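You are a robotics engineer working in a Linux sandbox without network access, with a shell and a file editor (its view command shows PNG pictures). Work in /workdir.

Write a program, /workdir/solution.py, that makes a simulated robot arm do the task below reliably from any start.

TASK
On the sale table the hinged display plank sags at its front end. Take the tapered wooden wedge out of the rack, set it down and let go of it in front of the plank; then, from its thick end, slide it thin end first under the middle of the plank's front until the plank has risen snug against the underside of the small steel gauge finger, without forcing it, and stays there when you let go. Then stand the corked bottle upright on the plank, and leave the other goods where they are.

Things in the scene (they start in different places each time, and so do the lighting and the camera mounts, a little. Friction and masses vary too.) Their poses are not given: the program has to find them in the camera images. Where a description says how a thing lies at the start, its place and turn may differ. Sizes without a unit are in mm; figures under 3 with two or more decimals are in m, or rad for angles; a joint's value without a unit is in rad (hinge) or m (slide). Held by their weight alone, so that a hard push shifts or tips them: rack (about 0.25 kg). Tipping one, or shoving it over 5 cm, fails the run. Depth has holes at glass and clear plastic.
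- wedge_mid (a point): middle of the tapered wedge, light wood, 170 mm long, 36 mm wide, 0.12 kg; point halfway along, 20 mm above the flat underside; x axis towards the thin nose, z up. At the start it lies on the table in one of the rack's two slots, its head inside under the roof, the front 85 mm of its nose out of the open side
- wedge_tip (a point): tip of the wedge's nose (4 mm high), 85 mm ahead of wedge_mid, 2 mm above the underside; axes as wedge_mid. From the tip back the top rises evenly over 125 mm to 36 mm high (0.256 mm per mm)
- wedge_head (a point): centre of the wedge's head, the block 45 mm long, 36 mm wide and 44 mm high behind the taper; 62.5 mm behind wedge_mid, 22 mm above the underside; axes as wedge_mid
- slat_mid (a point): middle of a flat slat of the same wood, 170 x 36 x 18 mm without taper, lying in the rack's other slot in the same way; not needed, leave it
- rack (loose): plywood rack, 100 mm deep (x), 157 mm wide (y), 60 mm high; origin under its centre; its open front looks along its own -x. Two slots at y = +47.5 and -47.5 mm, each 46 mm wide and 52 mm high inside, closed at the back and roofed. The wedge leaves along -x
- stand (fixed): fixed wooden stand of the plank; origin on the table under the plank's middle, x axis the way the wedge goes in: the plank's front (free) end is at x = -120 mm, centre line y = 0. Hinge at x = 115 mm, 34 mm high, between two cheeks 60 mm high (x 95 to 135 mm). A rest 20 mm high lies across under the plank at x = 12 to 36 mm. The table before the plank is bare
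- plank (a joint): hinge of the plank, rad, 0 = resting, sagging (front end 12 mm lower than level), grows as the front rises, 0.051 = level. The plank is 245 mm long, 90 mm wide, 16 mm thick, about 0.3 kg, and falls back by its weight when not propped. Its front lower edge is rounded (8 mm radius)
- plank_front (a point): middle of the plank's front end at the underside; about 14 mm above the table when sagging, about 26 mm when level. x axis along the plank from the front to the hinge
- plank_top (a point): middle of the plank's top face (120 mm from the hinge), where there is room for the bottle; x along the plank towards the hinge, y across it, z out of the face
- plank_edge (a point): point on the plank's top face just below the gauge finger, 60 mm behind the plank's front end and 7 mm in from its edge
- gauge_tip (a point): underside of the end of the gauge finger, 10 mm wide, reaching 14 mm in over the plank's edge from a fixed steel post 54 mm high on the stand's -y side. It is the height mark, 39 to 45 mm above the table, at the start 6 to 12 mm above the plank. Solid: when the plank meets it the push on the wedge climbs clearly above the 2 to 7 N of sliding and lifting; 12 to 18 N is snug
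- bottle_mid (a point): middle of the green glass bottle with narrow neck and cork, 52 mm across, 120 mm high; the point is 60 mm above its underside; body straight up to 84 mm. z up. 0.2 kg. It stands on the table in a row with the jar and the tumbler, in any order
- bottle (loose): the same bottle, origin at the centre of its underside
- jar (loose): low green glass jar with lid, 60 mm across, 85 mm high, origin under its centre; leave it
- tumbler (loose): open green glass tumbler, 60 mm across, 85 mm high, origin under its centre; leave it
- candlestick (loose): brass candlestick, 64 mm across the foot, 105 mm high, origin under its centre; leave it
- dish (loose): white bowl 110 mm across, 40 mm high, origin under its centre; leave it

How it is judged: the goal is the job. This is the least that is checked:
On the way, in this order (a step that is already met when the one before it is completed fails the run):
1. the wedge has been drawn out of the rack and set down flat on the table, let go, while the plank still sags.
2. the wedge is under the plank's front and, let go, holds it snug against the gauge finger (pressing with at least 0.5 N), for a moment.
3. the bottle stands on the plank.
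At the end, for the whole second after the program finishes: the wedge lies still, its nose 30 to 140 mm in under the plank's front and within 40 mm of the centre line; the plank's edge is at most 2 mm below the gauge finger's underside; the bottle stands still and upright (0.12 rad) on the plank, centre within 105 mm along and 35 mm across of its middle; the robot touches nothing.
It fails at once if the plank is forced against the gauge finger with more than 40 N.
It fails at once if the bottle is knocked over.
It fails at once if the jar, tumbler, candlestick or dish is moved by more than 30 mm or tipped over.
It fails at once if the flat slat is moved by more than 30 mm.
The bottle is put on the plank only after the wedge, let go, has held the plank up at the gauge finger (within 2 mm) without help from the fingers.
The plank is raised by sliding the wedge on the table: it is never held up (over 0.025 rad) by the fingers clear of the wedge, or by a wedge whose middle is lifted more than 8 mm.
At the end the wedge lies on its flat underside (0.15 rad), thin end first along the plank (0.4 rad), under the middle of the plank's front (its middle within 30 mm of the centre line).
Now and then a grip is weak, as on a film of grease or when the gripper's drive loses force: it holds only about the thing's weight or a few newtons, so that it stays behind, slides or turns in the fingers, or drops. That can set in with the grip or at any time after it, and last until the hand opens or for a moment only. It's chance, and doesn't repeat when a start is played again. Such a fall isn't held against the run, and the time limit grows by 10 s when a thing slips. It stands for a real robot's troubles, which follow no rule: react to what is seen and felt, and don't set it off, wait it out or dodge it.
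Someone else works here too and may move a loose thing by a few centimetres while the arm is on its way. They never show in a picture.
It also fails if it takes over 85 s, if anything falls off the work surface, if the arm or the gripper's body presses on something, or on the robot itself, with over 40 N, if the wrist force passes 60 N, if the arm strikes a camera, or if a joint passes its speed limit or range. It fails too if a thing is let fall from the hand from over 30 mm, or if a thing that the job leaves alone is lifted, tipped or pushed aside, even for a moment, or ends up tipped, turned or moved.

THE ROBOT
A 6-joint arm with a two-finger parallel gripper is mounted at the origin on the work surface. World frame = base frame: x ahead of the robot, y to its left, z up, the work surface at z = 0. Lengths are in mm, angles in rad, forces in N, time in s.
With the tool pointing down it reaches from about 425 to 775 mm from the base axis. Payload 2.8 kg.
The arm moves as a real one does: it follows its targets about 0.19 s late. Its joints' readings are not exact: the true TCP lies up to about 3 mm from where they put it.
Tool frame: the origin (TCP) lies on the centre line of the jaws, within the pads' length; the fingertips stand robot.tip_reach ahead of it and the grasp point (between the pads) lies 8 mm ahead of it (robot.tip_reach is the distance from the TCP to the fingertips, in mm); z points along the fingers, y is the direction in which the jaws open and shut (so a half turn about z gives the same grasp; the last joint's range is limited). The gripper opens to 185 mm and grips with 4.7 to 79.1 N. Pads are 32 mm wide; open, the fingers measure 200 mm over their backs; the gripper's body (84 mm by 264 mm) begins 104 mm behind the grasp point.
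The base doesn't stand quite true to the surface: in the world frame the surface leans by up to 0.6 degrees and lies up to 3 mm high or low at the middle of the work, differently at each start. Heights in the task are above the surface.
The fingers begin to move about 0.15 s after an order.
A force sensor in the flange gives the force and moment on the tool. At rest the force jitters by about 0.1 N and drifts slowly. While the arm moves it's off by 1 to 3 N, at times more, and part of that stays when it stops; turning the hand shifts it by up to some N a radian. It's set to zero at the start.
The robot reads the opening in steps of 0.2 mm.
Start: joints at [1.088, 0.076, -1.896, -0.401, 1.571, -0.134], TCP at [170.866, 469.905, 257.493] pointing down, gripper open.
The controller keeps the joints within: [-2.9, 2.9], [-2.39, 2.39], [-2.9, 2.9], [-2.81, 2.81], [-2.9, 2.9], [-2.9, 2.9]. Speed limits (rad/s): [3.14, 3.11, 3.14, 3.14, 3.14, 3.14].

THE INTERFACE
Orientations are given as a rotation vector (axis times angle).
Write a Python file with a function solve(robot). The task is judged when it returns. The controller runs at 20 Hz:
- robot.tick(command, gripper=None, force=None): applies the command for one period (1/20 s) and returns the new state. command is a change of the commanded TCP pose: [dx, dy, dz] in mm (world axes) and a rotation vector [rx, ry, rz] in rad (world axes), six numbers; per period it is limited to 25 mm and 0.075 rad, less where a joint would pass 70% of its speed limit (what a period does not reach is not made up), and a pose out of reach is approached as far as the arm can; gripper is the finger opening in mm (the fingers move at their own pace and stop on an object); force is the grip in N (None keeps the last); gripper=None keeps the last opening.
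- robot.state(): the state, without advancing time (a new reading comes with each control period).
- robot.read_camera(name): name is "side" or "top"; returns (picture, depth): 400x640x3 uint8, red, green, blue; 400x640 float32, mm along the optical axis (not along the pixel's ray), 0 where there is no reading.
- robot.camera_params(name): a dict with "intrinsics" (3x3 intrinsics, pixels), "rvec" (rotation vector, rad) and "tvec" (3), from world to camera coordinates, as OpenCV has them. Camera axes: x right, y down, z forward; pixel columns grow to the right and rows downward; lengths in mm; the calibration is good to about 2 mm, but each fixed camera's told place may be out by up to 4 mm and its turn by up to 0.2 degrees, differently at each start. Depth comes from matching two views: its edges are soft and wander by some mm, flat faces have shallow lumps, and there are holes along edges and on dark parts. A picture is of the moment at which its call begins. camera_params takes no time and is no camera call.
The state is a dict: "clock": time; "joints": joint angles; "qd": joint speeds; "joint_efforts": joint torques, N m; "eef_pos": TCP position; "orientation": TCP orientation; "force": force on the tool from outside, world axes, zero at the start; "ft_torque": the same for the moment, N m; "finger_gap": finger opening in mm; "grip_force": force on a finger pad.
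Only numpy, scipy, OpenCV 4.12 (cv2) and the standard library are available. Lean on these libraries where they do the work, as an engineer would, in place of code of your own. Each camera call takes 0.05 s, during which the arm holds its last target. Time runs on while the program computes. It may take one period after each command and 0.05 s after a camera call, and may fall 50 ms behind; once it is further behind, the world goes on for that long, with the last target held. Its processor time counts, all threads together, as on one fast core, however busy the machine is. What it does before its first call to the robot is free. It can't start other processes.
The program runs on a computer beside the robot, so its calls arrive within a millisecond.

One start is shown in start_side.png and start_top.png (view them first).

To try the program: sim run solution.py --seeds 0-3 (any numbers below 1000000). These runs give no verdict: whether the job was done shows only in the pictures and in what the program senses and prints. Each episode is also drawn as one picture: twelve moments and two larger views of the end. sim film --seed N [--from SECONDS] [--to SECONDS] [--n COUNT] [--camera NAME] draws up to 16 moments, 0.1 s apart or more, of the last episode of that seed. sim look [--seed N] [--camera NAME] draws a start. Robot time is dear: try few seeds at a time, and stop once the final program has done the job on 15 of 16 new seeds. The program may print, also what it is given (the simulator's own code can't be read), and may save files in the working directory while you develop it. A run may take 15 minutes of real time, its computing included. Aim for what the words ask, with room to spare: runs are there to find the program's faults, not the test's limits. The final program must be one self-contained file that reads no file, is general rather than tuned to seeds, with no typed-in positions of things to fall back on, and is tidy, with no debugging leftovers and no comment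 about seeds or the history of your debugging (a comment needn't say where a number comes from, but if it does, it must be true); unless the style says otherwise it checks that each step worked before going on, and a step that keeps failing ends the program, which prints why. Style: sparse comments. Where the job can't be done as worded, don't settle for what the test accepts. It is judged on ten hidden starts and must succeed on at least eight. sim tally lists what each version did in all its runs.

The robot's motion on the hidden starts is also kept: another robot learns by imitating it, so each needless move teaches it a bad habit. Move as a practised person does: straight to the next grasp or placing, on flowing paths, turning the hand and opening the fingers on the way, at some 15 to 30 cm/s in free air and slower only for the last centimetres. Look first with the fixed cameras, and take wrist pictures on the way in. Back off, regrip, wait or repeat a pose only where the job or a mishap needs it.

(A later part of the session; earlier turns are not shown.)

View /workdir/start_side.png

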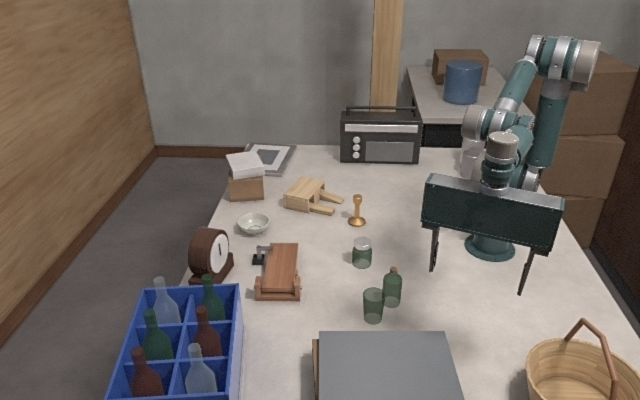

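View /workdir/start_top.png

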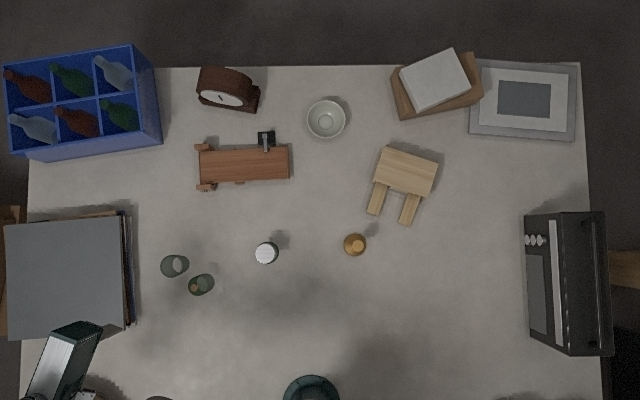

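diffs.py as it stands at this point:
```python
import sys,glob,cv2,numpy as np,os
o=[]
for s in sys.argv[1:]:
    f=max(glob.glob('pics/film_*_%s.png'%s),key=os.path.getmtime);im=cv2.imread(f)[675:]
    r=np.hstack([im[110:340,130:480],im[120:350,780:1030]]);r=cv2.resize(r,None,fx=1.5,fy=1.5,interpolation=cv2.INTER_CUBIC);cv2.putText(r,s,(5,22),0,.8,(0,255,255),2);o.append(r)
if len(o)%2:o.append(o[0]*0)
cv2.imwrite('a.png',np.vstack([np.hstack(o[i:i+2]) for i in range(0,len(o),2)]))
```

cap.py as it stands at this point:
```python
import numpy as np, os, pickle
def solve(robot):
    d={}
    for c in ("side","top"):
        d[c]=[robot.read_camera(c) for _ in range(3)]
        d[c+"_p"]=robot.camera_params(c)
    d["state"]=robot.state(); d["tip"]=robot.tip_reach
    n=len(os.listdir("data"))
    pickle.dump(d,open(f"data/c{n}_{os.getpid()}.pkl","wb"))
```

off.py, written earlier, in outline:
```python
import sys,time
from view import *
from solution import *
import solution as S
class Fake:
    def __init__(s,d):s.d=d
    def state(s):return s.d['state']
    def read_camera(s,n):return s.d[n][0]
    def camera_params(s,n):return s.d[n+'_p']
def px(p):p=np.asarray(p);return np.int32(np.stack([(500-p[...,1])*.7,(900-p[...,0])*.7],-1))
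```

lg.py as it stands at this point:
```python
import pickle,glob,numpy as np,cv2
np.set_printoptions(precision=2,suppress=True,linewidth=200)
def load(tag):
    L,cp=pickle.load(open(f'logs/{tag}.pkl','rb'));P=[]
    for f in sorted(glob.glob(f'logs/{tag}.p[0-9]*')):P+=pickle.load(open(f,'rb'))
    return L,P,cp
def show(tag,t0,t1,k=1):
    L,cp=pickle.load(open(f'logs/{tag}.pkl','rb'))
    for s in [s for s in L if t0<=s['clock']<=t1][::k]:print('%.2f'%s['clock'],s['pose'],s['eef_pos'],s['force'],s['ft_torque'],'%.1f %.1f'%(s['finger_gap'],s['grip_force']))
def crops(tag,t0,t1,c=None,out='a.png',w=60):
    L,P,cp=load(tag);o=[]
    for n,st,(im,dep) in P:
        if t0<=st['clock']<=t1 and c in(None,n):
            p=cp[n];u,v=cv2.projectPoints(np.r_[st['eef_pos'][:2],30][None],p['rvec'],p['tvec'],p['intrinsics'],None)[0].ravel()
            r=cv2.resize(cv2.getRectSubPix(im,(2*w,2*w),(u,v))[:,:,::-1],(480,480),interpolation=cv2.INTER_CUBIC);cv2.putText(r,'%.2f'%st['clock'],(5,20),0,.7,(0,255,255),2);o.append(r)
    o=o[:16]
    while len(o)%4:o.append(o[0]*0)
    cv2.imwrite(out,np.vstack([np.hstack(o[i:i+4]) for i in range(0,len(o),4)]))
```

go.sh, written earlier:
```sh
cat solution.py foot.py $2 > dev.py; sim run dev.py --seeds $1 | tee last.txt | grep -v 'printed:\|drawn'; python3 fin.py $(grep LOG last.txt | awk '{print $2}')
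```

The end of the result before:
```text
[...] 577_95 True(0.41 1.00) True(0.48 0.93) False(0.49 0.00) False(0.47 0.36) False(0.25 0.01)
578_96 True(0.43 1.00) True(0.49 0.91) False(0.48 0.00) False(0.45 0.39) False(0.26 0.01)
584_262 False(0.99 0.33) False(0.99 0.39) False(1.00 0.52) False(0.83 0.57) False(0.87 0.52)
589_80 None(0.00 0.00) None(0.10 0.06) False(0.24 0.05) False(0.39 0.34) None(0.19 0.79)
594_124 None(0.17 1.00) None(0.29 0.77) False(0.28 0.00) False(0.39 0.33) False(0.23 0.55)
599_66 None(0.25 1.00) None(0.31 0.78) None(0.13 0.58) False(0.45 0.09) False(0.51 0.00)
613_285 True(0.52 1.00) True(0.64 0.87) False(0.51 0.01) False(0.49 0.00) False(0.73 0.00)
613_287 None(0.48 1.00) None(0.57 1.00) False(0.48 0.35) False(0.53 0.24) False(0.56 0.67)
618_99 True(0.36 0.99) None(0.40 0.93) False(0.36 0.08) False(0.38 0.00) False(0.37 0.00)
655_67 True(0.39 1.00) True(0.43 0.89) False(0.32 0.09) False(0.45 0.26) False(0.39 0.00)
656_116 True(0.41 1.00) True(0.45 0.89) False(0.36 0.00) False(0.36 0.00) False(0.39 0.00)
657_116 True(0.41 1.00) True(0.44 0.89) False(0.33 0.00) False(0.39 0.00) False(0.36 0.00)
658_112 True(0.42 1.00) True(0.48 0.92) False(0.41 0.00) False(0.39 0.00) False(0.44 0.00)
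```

```bash
cd /workdir && cat > inj2.py <<'E'

_pp=Scene.plank_propped;_n=[]
def _f(s,v):_n.append(1);return _pp(s,v) and len(_n)>1
Scene.plank_propped=_f
E
python3 -m pyflakes solution.py; sh go.sh 206 inj2.py; sim tally | tail -2
```

```text
seed 206: ran (41.04 s, 0.74 s of it while the program computed)
  peaks (forces smoothed over 0.04 s; joint_speed as a share of its limit): {'wrist_N': 16.25, 'joint_speed': 0.38}; upsets: ['bottle was moved 22 mm at 22.0 s']
    LOG 599_66
    0.17 stand [599.03  66.09   1.5 ] rack [ 638.39 -240.5     0.31] -47.5 bottle [419.79 351.72]
    0.17-4.33 reach -> None off [ 0.   -1.    1.46]
    5.02-5.12 gripped -> True 35.776
    10.27-10.27 wedge_as_left -> None 
    0.17-10.27 fetch_wedge -> True wedge@stand [-196.38   67.11   -0.91] depth -24.2
    11.12-11.47 gripped -> True 35.948
    15.57-19.82 push -> True wedge@stand [-99.21  -0.     0.  ] depth 105.8
    22.57 side sees bottle [419.74 352.25] -> [411.49 372.4 ]
    20.07-24.67 reach -> None off [-1.8   2.    1.13]
    24.72-24.72 plank_propped -> False 
    24.72-26.67 refind_wedge -> None wedge@stand [-103.83   -1.58   -0.02] depth 101.2
    10.27-26.67 drive_wedge -> False wedge@stand [-103.83   -1.58   -0.02] depth 101.2
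    26.67-29.12 reach -> None off [-1.8   2.    1.13]
    29.17-29.52 gripped -> True 35.776
    29.57-30.77 push -> True wedge@stand [-103.32   -1.59   -0.02] depth 101.7
    31.02-34.02 reach -> None off [-1.    1.    1.08]
    34.07-34.07 plank_propped -> True 
    26.67-34.07 drive_wedge -> True wedge@stand [-103.32   -1.59   -0.02] depth 101.7
    34.12-34.52 gripped -> True 51.428000000000004
    37.67-38.32 lower -> True [599.78  66.52 102.55  -1.57  -0.  ]
    34.07-39.67 stand_bottle -> True [598.89  66.49 177.08  -1.57  -0.  ]
    DONE
1 run
599_66 t=34.0 wedge [-103.91   -1.36   -0.05] 23 plank front height [32.2 43.4]
version 21, dev.py: 1 runs, on seeds 206; peak wrist force 16 N, highest fall 0 mm, largest shift of a thing to be left alone 0 mm
The program as it stands hasn't run.
```

```bash
cd /workdir && md5sum solution.py && sim run solution.py --seeds 300-303 | grep -v drawn; sim tally | tail -1; python3 diffs.py 300 301 302 303
```

View /workdir/a.png

```text
4eb7b28fe92dcebf0e07274d20de2ef6  solution.py
seed 300: ran (26.32 s, 0.28 s of it while the program computed)
  peaks (forces smoothed over 0.04 s; joint_speed as a share of its limit): {'wrist_N': 14.12, 'joint_speed': 0.39}; upsets: ['bottle was moved 15 mm at 1.4 s']
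seed 301: ran (24.62 s, 0.22 s of it while the program computed)
  peaks (forces smoothed over 0.04 s; joint_speed as a share of its limit): {'wrist_N': 13.44, 'joint_speed': 0.37}; upsets: ['bottle was moved 23 mm at 1.5 s']
seed 302: ran (25.16 s, 0.31 s of it while the program computed)
  peaks (forces smoothed over 0.04 s; joint_speed as a share of its limit): {'wrist_N': 14.22, 'joint_speed': 0.36}; upsets: ['bottle was moved 35 mm at 2.1 s']
seed 303: ran (24.59 s, 0.19 s of it while the program computed)
  peaks (forces smoothed over 0.04 s; joint_speed as a share of its limit): {'wrist_N': 13.99, 'joint_speed': 0.36}
4 run
version 22, solution.py as it stands: 4 runs, on seeds 300-303; peak wrist force 14 N, highest fall 0 mm, largest shift of a thing to be left alone 0 mm
```

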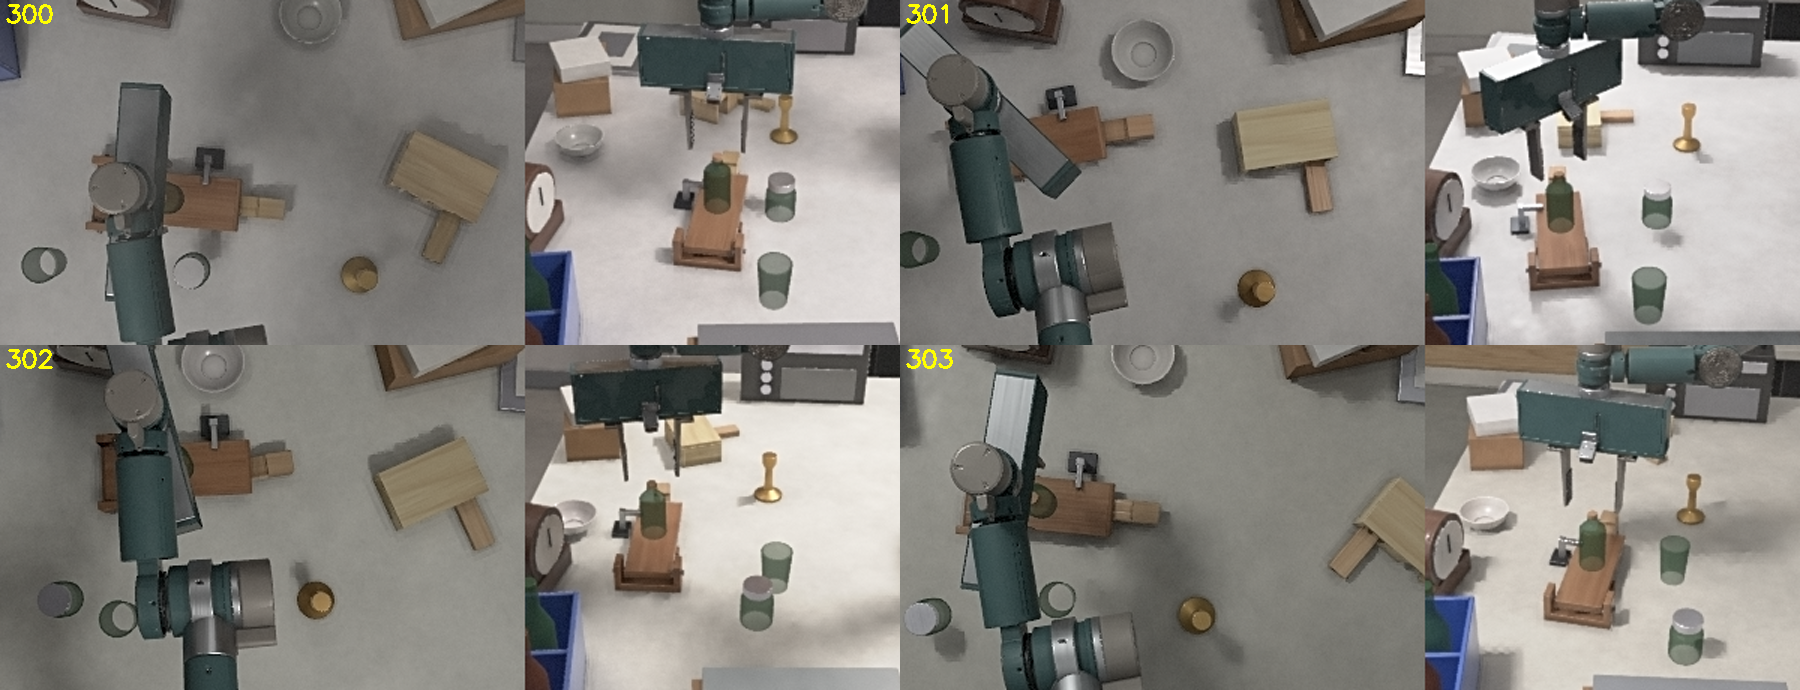

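```bash
cd /workdir && sim run solution.py --seeds 304-307 | grep -v drawn; sim tally | tail -1; python3 diffs.py 304 305 306 307
```

View /workdir/a.png

```text
seed 304: ran (23.07 s, 0.27 s of it while the program computed)
  peaks (forces smoothed over 0.04 s; joint_speed as a share of its limit): {'wrist_N': 13.83, 'joint_speed': 0.36}
seed 305: ran (31.67 s, 0.42 s of it while the program computed)
  peaks (forces smoothed over 0.04 s; joint_speed as a share of its limit): {'wrist_N': 14.64, 'joint_speed': 0.36}; upsets: ['bottle was moved 32 mm at 1.8 s']
seed 306: ran (25.86 s, 0.26 s of it while the program computed)
  peaks (forces smoothed over 0.04 s; joint_speed as a share of its limit): {'wrist_N': 25.17, 'joint_speed': 0.37}; upsets: ['bottle was moved 31 mm at 1.8 s']
seed 307: ran (24.81 s, 0.31 s of it while the program computed)
  peaks (forces smoothed over 0.04 s; joint_speed as a share of its limit): {'wrist_N': 13.42, 'joint_speed': 0.36}
4 run
version 22, solution.py as it stands: 8 runs, on seeds 300-307; peak wrist force 25 N, highest fall 0 mm, largest shift of a thing to be left alone 0 mm
```

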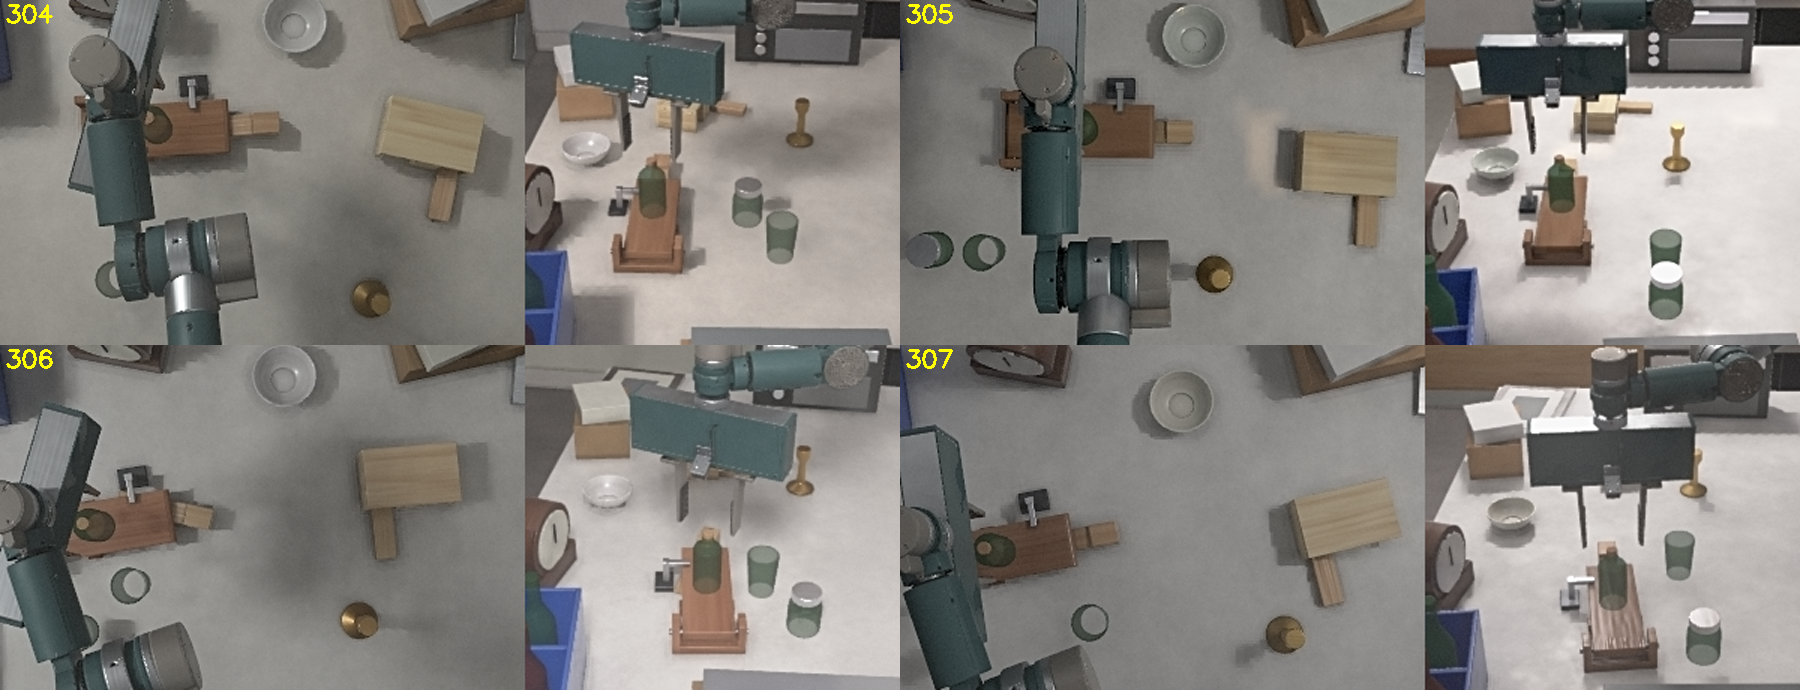

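```bash
cd /workdir && a=$(sim film --seed 306 --from 9 --to 18 --n 16 --camera top | awk '{print $2}'); echo $a; python3 - $a <<'E'
import cv2,numpy as np,sys,glob,os
im=cv2.imread(sys.argv[1]);print(im.shape);o=[]
for k in range(16):
    r,c=divmod(k,4);t=im[r*225:(r+1)*225,c*300:(c+1)*300];x=cv2.resize(t[75:145,85:185],(450,315),interpolation=cv2.INTER_CUBIC);x[:16,:70]=t[:16,:70];o.append(x)
cv2.imwrite('a.png',np.vstack([np.hstack(o[i:i+4]) for i in range(0,16,4)]))
f=max(glob.glob('pics/film_*_306.png'),key=os.path.getmtime);im=cv2.imread(f);cv2.imwrite('b.png',np.vstack([im[:675],cv2.resize(im[675+180:675+280,150:350],(1200,600),interpolation=cv2.INTER_CUBIC)]))
E
```

View /workdir/a.png

View /workdir/b.png

```text
/workdir/pics/part_9_306.png
(900, 1200, 3)
```

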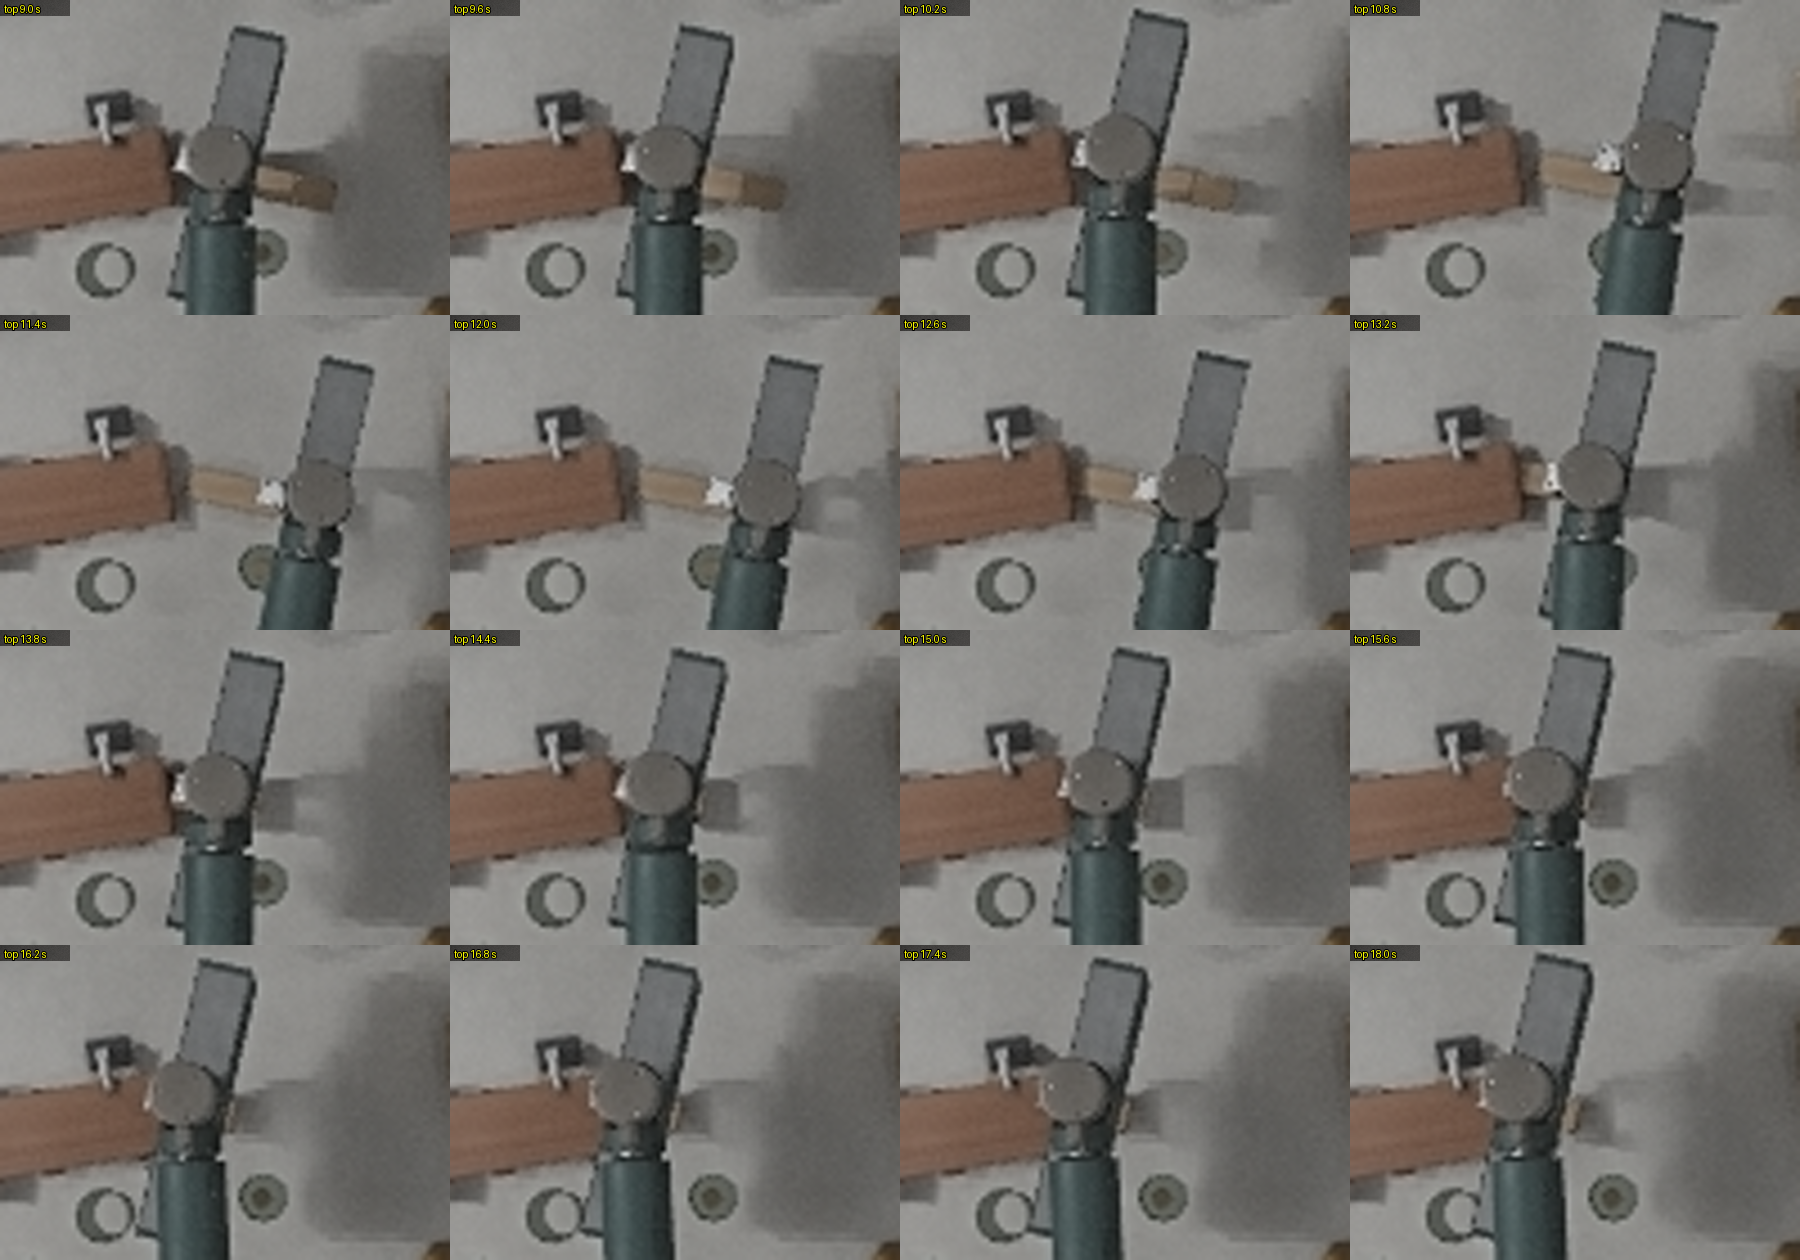

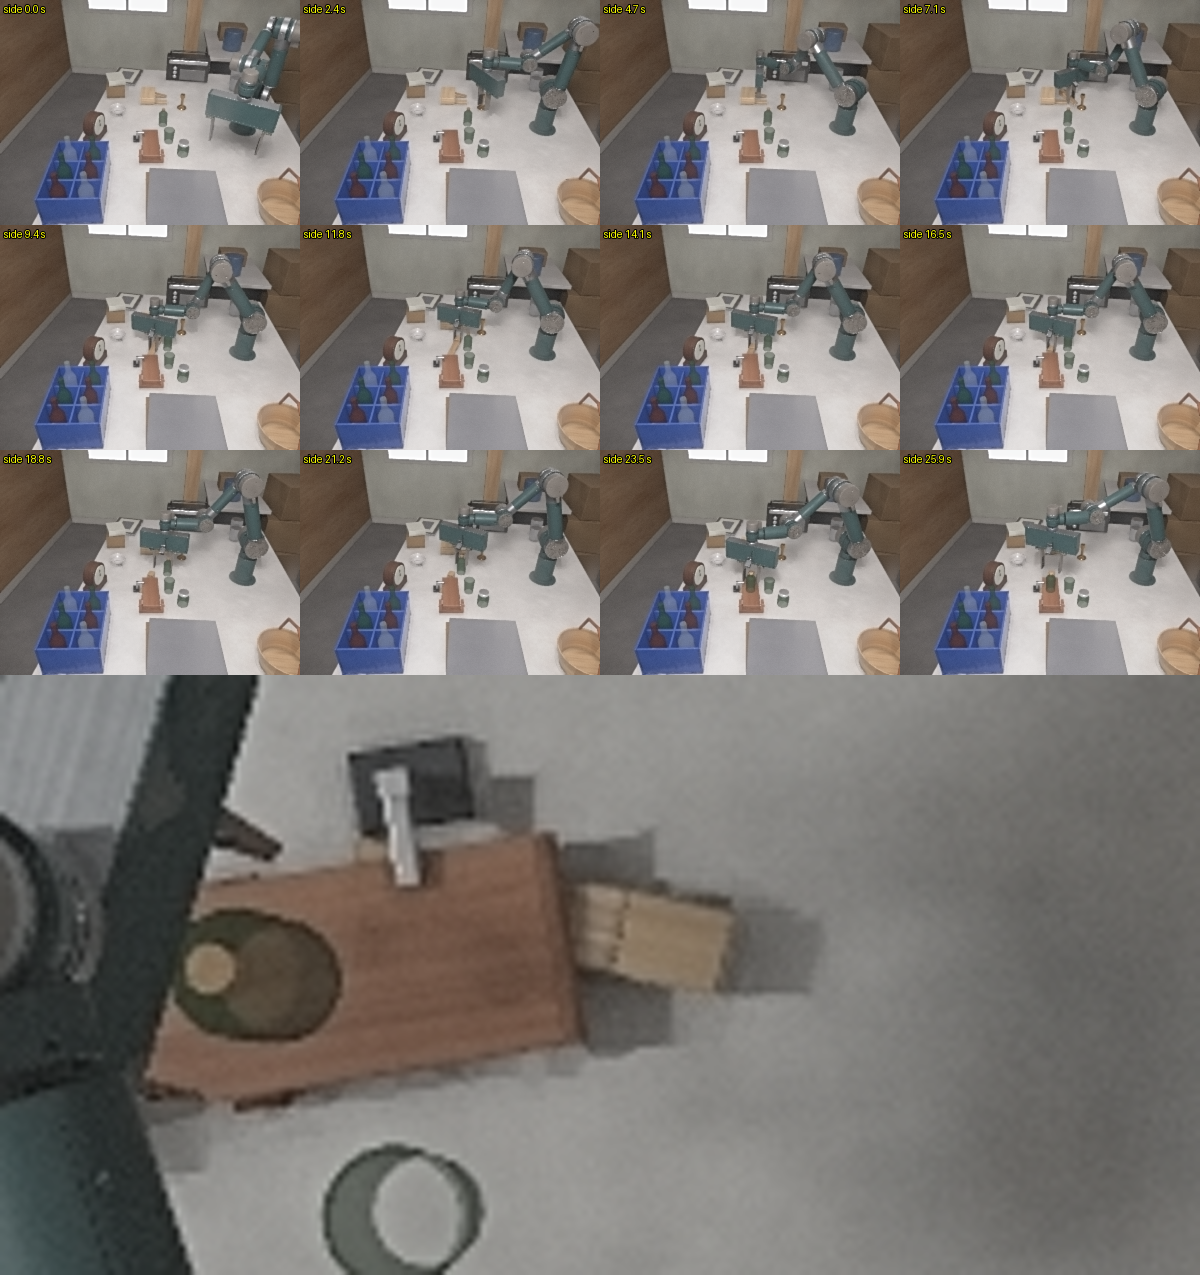

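```bash
cd /workdir && export OMP_NUM_THREADS=1 OPENBLAS_NUM_THREADS=1 && sim run cap.py --seeds 306 | head -1; cat > st.py <<'E'
from off import *
o=[]
for i,d in enumerate(D):
  for k in range(3):
    cam=Camera(d['top_p'],d['top'][k][1]);v=View(cam,*d['top'][k])
    pts,p,l=wooden_top(v,"plank",23,50,245,90);st=find_stand(v)
    _,c=match([v],PLANK,st,.4,0,moved(STAND,st))
    if k==0 or i==len(D)-1:print(i,p,'%.0f %.0f'%rectangle(pts[:,:2])[1:],st,'dyaw %.2f'%(wrap(2*(p[2]-st[2]))/2),c)
    if i==len(D)-1:
        u=np.int32(cam.project(place(st,(0,0,30))));big=cv2.resize(d['top'][k][0][:,:,::-1],None,fx=4,fy=4,interpolation=cv2.INTER_CUBIC)
        cv2.polylines(big,[cv2.convexHull(np.int32(cam.project(place(st,PLANK[0]))*4+2))],True,(0,255,0))
        for q in cam.project(pts[::3]):cv2.circle(big,tuple(int(x) for x in q*4+2),1,(255,0,0))
        o.append(big[u[1]*4-200:u[1]*4+200,u[0]*4-300:u[0]*4+300])
w=cv2.resize(np.uint8(np.clip(v.wood*400+60,0,255)),None,fx=4,fy=4,interpolation=0)[u[1]*4-200:u[1]*4+200,u[0]*4-300:u[0]*4+300]
h=cv2.resize(np.uint8(np.clip(v.height*3+30,0,255)),None,fx=4,fy=4,interpolation=0)[u[1]*4-200:u[1]*4+200,u[0]*4-300:u[0]*4+300]
raw=cv2.resize(d['top'][k][0][:,:,::-1],None,fx=4,fy=4,interpolation=cv2.INTER_CUBIC)[u[1]*4-200:u[1]*4+200,u[0]*4-300:u[0]*4+300]
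cv2.imwrite('a.png',np.vstack([np.hstack(o),np.hstack([raw,np.dstack([w]*3),np.dstack([h]*3)])]))
E
python3 st.py
```

View /workdir/a.png

```text
seed 306: ran (1.6 s)
0 [551.66 254.07   1.49] 250 117 [545.15 249.02   1.38] dyaw 0.11 61
1 [614.54 292.59   1.74] 253 99 [613.03 286.51   1.75] dyaw -0.01 61
2 [570.27 245.     1.58] 251 100 [569.52 238.71   1.6 ] dyaw -0.02 60
3 [586.27 266.78   1.48] 254 102 [584.84 262.82   1.48] dyaw 0.00 60
4 [596.68 127.89   1.39] 250 99 [594.32 124.86   1.4 ] dyaw -0.02 60
5 [508.76 189.72   1.37] 249 101 [509.88 185.92   1.41] dyaw -0.04 62
6 [658.27 123.39   1.7 ] 248 105 [656.86 116.45   1.67] dyaw 0.02 61
7 [633.24 203.31   1.56] 253 106 [627.16 197.31   1.52] dyaw 0.03 61
8 [583.23 103.87   1.49] 251 105 [578.73  97.17   1.46] dyaw 0.03 62
9 [618.06 106.16   1.68] 253 107 [617.51  99.85   1.68] dyaw -0.00 63
10 [655.88  72.36   1.42] 248 98 [654.83  68.14   1.43] dyaw -0.01 61
11 [530.01  76.6    1.4 ] 248 102 [524.25  71.14   1.38] dyaw 0.03 60
12 [579.82 239.1    1.5 ] 248 115 [576.57 234.59   1.47] dyaw 0.02 61
13 [563.84  85.76   1.48] 249 105 [558.29  80.37   1.44] dyaw 0.04 64
14 [659.67 119.38   1.61] 248 98 [658.61 112.93   1.6 ] dyaw 0.01 64
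15 [587.38  86.47   1.7 ] 248 98 [588.93  81.56   1.72] dyaw -0.02 63
16 [537.08 255.06   1.68] 251 103 [542.23 252.69   1.71] dyaw -0.03 60
16 [538.85 256.7    1.69] 255 100 [542.48 251.13   1.71] dyaw -0.03 60
16 [542.15 255.92   1.74] 250 103 [542.29 251.31   1.72] dyaw 0.02 59
```

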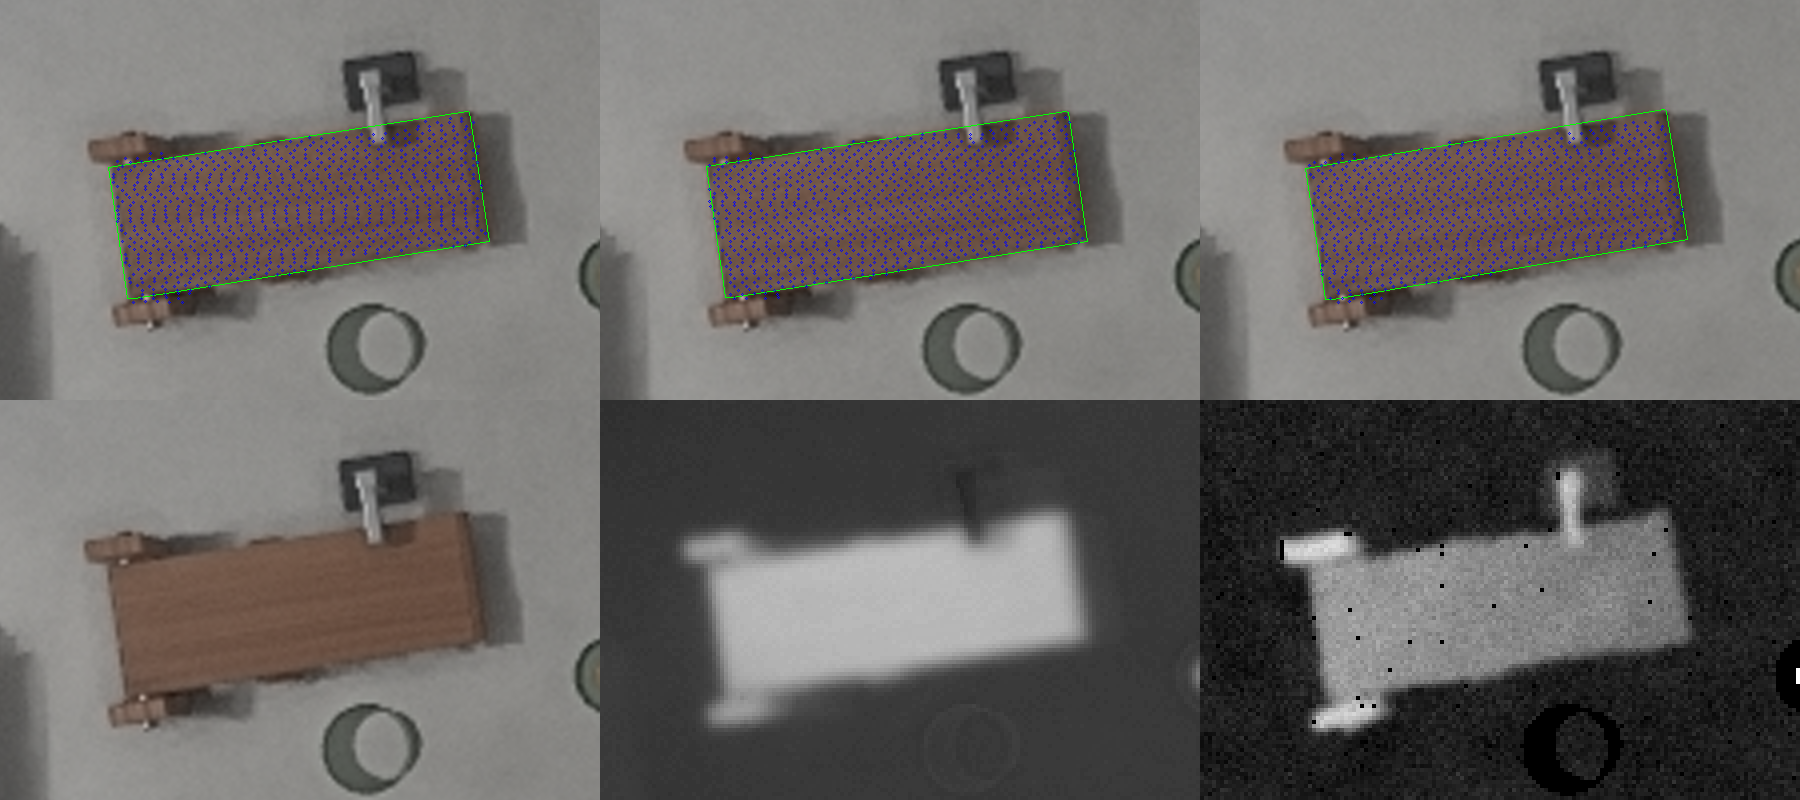

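```bash
cd /workdir && sh go.sh 306; python3 - <<'E'
from lg import *
import re
T=open('last.txt').read();tag=re.findall(r'LOG (\S+)',T)[0];show(tag,8.5,19,5)
E
```

```text
seed 306: ran (32.6 s, 0.4 s of it while the program computed)
  peaks (forces smoothed over 0.04 s; joint_speed as a share of its limit): {'wrist_N': 26.74, 'joint_speed': 0.37}; upsets: ['bottle was moved 31 mm at 1.9 s']
    LOG 542_251
    0.30 stand [542.44 251.86   1.72] rack [ 618.77 -269.6     0.07] -47.5 bottle [489.4   36.09]
    2.00 side sees bottle [489.4   36.09] -> [460.85  24.01]
    0.30-4.50 reach -> None off [-1.   -1.    2.18]
    4.67-4.88 gripped -> True 35.776
    9.57-9.57 wedge_as_left -> True 
    0.30-9.57 fetch_wedge -> True wedge@stand [-221.02   34.6    -0.39] depth -22.4
    9.57-11.22 reach -> None off [-1.   -1.    2.18]
    11.28-11.62 gripped -> True 35.948
    11.88-11.88 bumped -> True [ 0.24 -2.45 13.94]
    11.97-17.02 push -> True wedge@stand [-108.49  -11.29   -0.38] depth 90.4
    17.27-19.27 reach -> None off [-1.   0.   1.9]
    19.32-19.32 plank_propped -> True 
    9.57-19.32 drive_wedge -> True wedge@stand [-108.49  -11.29   -0.38] depth 90.4
    19.38-19.77 gripped -> True 51.6
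    20.32-20.32 bumped -> True [-3.95  1.33 25.88]
    19.32-24.27 stand_bottle -> False [327.76 308.63 181.1   -1.84  -0.  ]
    24.27-26.48 reach -> None off [-1.    1.    1.89]
    26.52-26.93 gripped -> True 51.256
    29.57-29.88 lower -> True [543.16 252.32 103.06  -1.85  -0.  ]
    24.27-31.23 stand_bottle -> True [542.33 252.05 175.65  -1.85  -0.  ]
    DONE
1 run
542_251 t=19.3 wedge [-105.46  -11.46   -0.34] 24 plank front height [31.9 44.2]
8.53 [546.08  47.4   17.65  -1.78   0.  ] [538.19  18.22  52.57] [-2.02 -5.68 -1.54] [ 0.12 -0.03 -0.19] 35.8 44.8
8.82 [548.69  57.27   6.57  -1.81   0.  ] [544.75  49.78  37.32] [-2.03 -5.84 -0.98] [ 0.01  0.01 -0.16] 35.8 44.8
9.12 [548.7   57.31   5.5   -1.81   0.  ] [547.29  55.23  30.21] [-2.05 -6.74 -0.92] [-0.03 -0.01 -0.17] 35.8 44.8
9.38 [548.7   57.31   5.5   -1.81   0.  ] [547.92  56.16  29.92] [-2.21 -6.73 -1.07] [-0.04  0.01 -0.17] 35.8 44.8
9.68 [548.48  57.09   8.85  -1.81   0.  ] [548.12  56.37  29.92] [-2.25 -6.91  0.18] [-0.1   0.02 -0.17] 59.9 0.0
9.97 [550.16  48.58  56.91  -1.81   0.  ] [546.95  56.39  44.49] [-2.15 -5.9  -0.62] [-0.04 -0.   -0.16] 60.0 0.0
10.28 [561.39  20.77 101.13  -1.8    0.  ] [556.05  41.12 104.47] [-2.03 -5.09  1.69] [-0.03  0.   -0.15] 60.0 0.0
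10.57 [542.81 -23.07  79.98  -1.8    0.  ] [560.71   6.94 122.22] [-0.37 -4.72  0.93] [-0.01 -0.07 -0.14] 60.0 0.0
10.88 [526.5  -34.05  36.3   -1.81   0.  ] [535.23 -30.24  88.34] [-2.22 -6.32 -0.12] [-0.15  0.1  -0.14] 60.0 0.0
11.18 [526.5  -34.05  22.    -1.81   0.  ] [527.3  -34.77  54.8 ] [-2.01 -6.32 -0.36] [-0.1   0.03 -0.15] 60.0 0.0
11.47 [526.5  -34.05  22.    -1.81   0.  ] [526.31 -34.8   46.49] [-1.96 -6.4   0.22] [-0.1  -0.01 -0.15] 48.3 0.0
11.72 [527.63 -32.15  22.23  -1.8    0.  ] [526.47 -34.89  46.22] [-3.17 -6.16  5.93] [ 0.02  0.39 -0.14] 35.9 44.8
12.03 [527.84 -32.65  23.71  -1.8   -0.  ] [527.55 -33.23  46.25] [-1.05 -6.72  6.71] [-0.08 -0.2  -0.16] 35.9 44.8
12.28 [531.39 -17.56  23.13  -1.8   -0.  ] [527.71 -31.34  46.25] [-2.86 -9.65 11.07] [-0.62  0.3  -0.15] 35.9 44.8
12.53 [535.4   -0.53  22.37  -1.8   -0.  ] [530.78 -15.63  46.4 ] [-2.52 -7.41  4.79] [-0.4   0.02 -0.18] 35.9 44.8
12.78 [539.41  16.51  21.38  -1.8   -0.  ] [536.22   2.47  46.55] [-2.8  -8.46  9.59] [-0.46  0.31 -0.14] 35.9 44.8
13.03 [543.42  33.54  21.01  -1.8   -0.  ] [541.05  19.17  46.72] [-3.16 -9.26 13.37] [-0.57  0.41 -0.13] 35.9 44.8
13.28 [547.24  49.72  21.19  -1.8   -0.  ] [545.24  35.69  46.87] [ -2.97 -11.01  13.34] [-0.87  0.38 -0.17] 35.9 44.8
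13.53 [548.44  54.84  21.21  -1.8   -0.  ] [548.16  48.7   46.99] [ -2.53 -10.21  12.71] [-0.79  0.34 -0.15] 35.9 44.8
13.78 [549.13  57.76  21.16  -1.8   -0.  ] [549.2   53.15  47.03] [ -2.84 -10.43  12.89] [-0.81  0.39 -0.15] 35.9 44.8
14.03 [549.82  60.68  21.16  -1.8   -0.  ] [549.96  56.12  47.06] [ -2.53 -10.49  12.85] [-0.81  0.38 -0.14] 35.9 44.8
14.28 [550.5   63.6   21.16  -1.8   -0.  ] [550.65  59.04  47.08] [ -3.06 -10.46  13.22] [-0.81  0.39 -0.15] 35.9 44.8
14.53 [551.19  66.52  21.21  -1.8   -0.  ] [551.32  61.97  47.1 ] [ -2.98 -10.38  12.94] [-0.8   0.36 -0.15] 35.9 44.8
14.78 [551.88  69.44  21.18  -1.8   -0.  ] [551.98  64.89  47.12] [ -2.75 -10.45  12.37] [-0.8   0.37 -0.14] 35.9 44.8
15.03 [552.57  72.36  21.12  -1.8   -0.  ] [552.71  67.82  47.15] [ -2.54 -11.07  12.75] [-0.81  0.4  -0.14] 35.9 44.8
15.28 [553.26  75.28  21.09  -1.8   -0.  ] [553.46  70.73  47.18] [ -2.98 -10.78  12.97] [-0.83  0.4  -0.13] 35.9 44.8
15.53 [553.94  78.2   21.14  -1.8   -0.  ] [554.15  73.65  47.21] [ -3.03 -10.83  12.78] [-0.81  0.39 -0.15] 35.9 44.8
15.78 [554.63  81.12  21.13  -1.8   -0.  ] [554.81  76.57  47.23] [ -3.06 -10.99  13.15] [-0.85  0.52 -0.08] 35.9 44.8
16.02 [555.24  83.72  21.41  -1.8   -0.  ] [555.24  79.2   47.22] [ -7.18 -12.65  16.95] [-1.23  1.58  0.41] 35.9 44.9
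16.27 [555.78  85.98  22.22  -1.8   -0.  ] [555.3   81.15  47.23] [ -8.77 -15.23  17.07] [-1.71  2.    0.65] 35.9 45.0
16.52 [556.16  87.6   22.75  -1.8   -0.  ] [555.38  82.25  47.24] [ -8.76 -17.82  15.56] [-2.35  1.99  0.7 ] 35.9 45.0
16.77 [556.37  88.49  23.32  -1.8   -0.  ] [555.45  82.57  47.24] [ -9.82 -19.85  16.4 ] [-2.76  2.17  0.8 ] 35.9 45.0
17.02 [556.46  88.87  24.08  -1.8   -0.  ] [555.5   82.77  47.22] [-10.31 -21.63  18.14] [-3.11  2.36  0.85] 35.9 45.0
17.27 [556.46  88.87  24.08  -1.8   -0.  ] [554.65  85.9   46.65] [-1.87 -6.51  0.19] [-0.08  0.01 -0.17] 45.1 0.0
17.57 [556.46  88.87  52.06  -1.8   -0.  ] [553.39  87.99  51.37] [-2.6  -6.22 -2.07] [-0.08  0.03 -0.16] 48.0 0.0
17.88 [546.57 108.98  72.59  -1.76   0.  ] [554.39  91.81  84.22] [-1.8  -7.59 -0.76] [-0.17  0.   -0.16] 77.6 0.0
18.18 [507.98 124.42  95.12  -1.69   0.  ] [534.83 120.62 108.2 ] [-0.67 -5.53 -0.96] [ 0.   -0.01 -0.15] 90.0 0.0
18.48 [472.1   70.55  91.16  -1.76   0.  ] [494.07 112.64 121.69] [-1.5  -4.07  0.95] [ 0.06  0.02 -0.13] 90.0 0.0
18.77 [461.37  26.86  82.56  -1.84   0.  ] [467.51  54.88 112.18] [-1.98 -6.26  0.25] [-0.15  0.03 -0.15] 90.0 0.0
```

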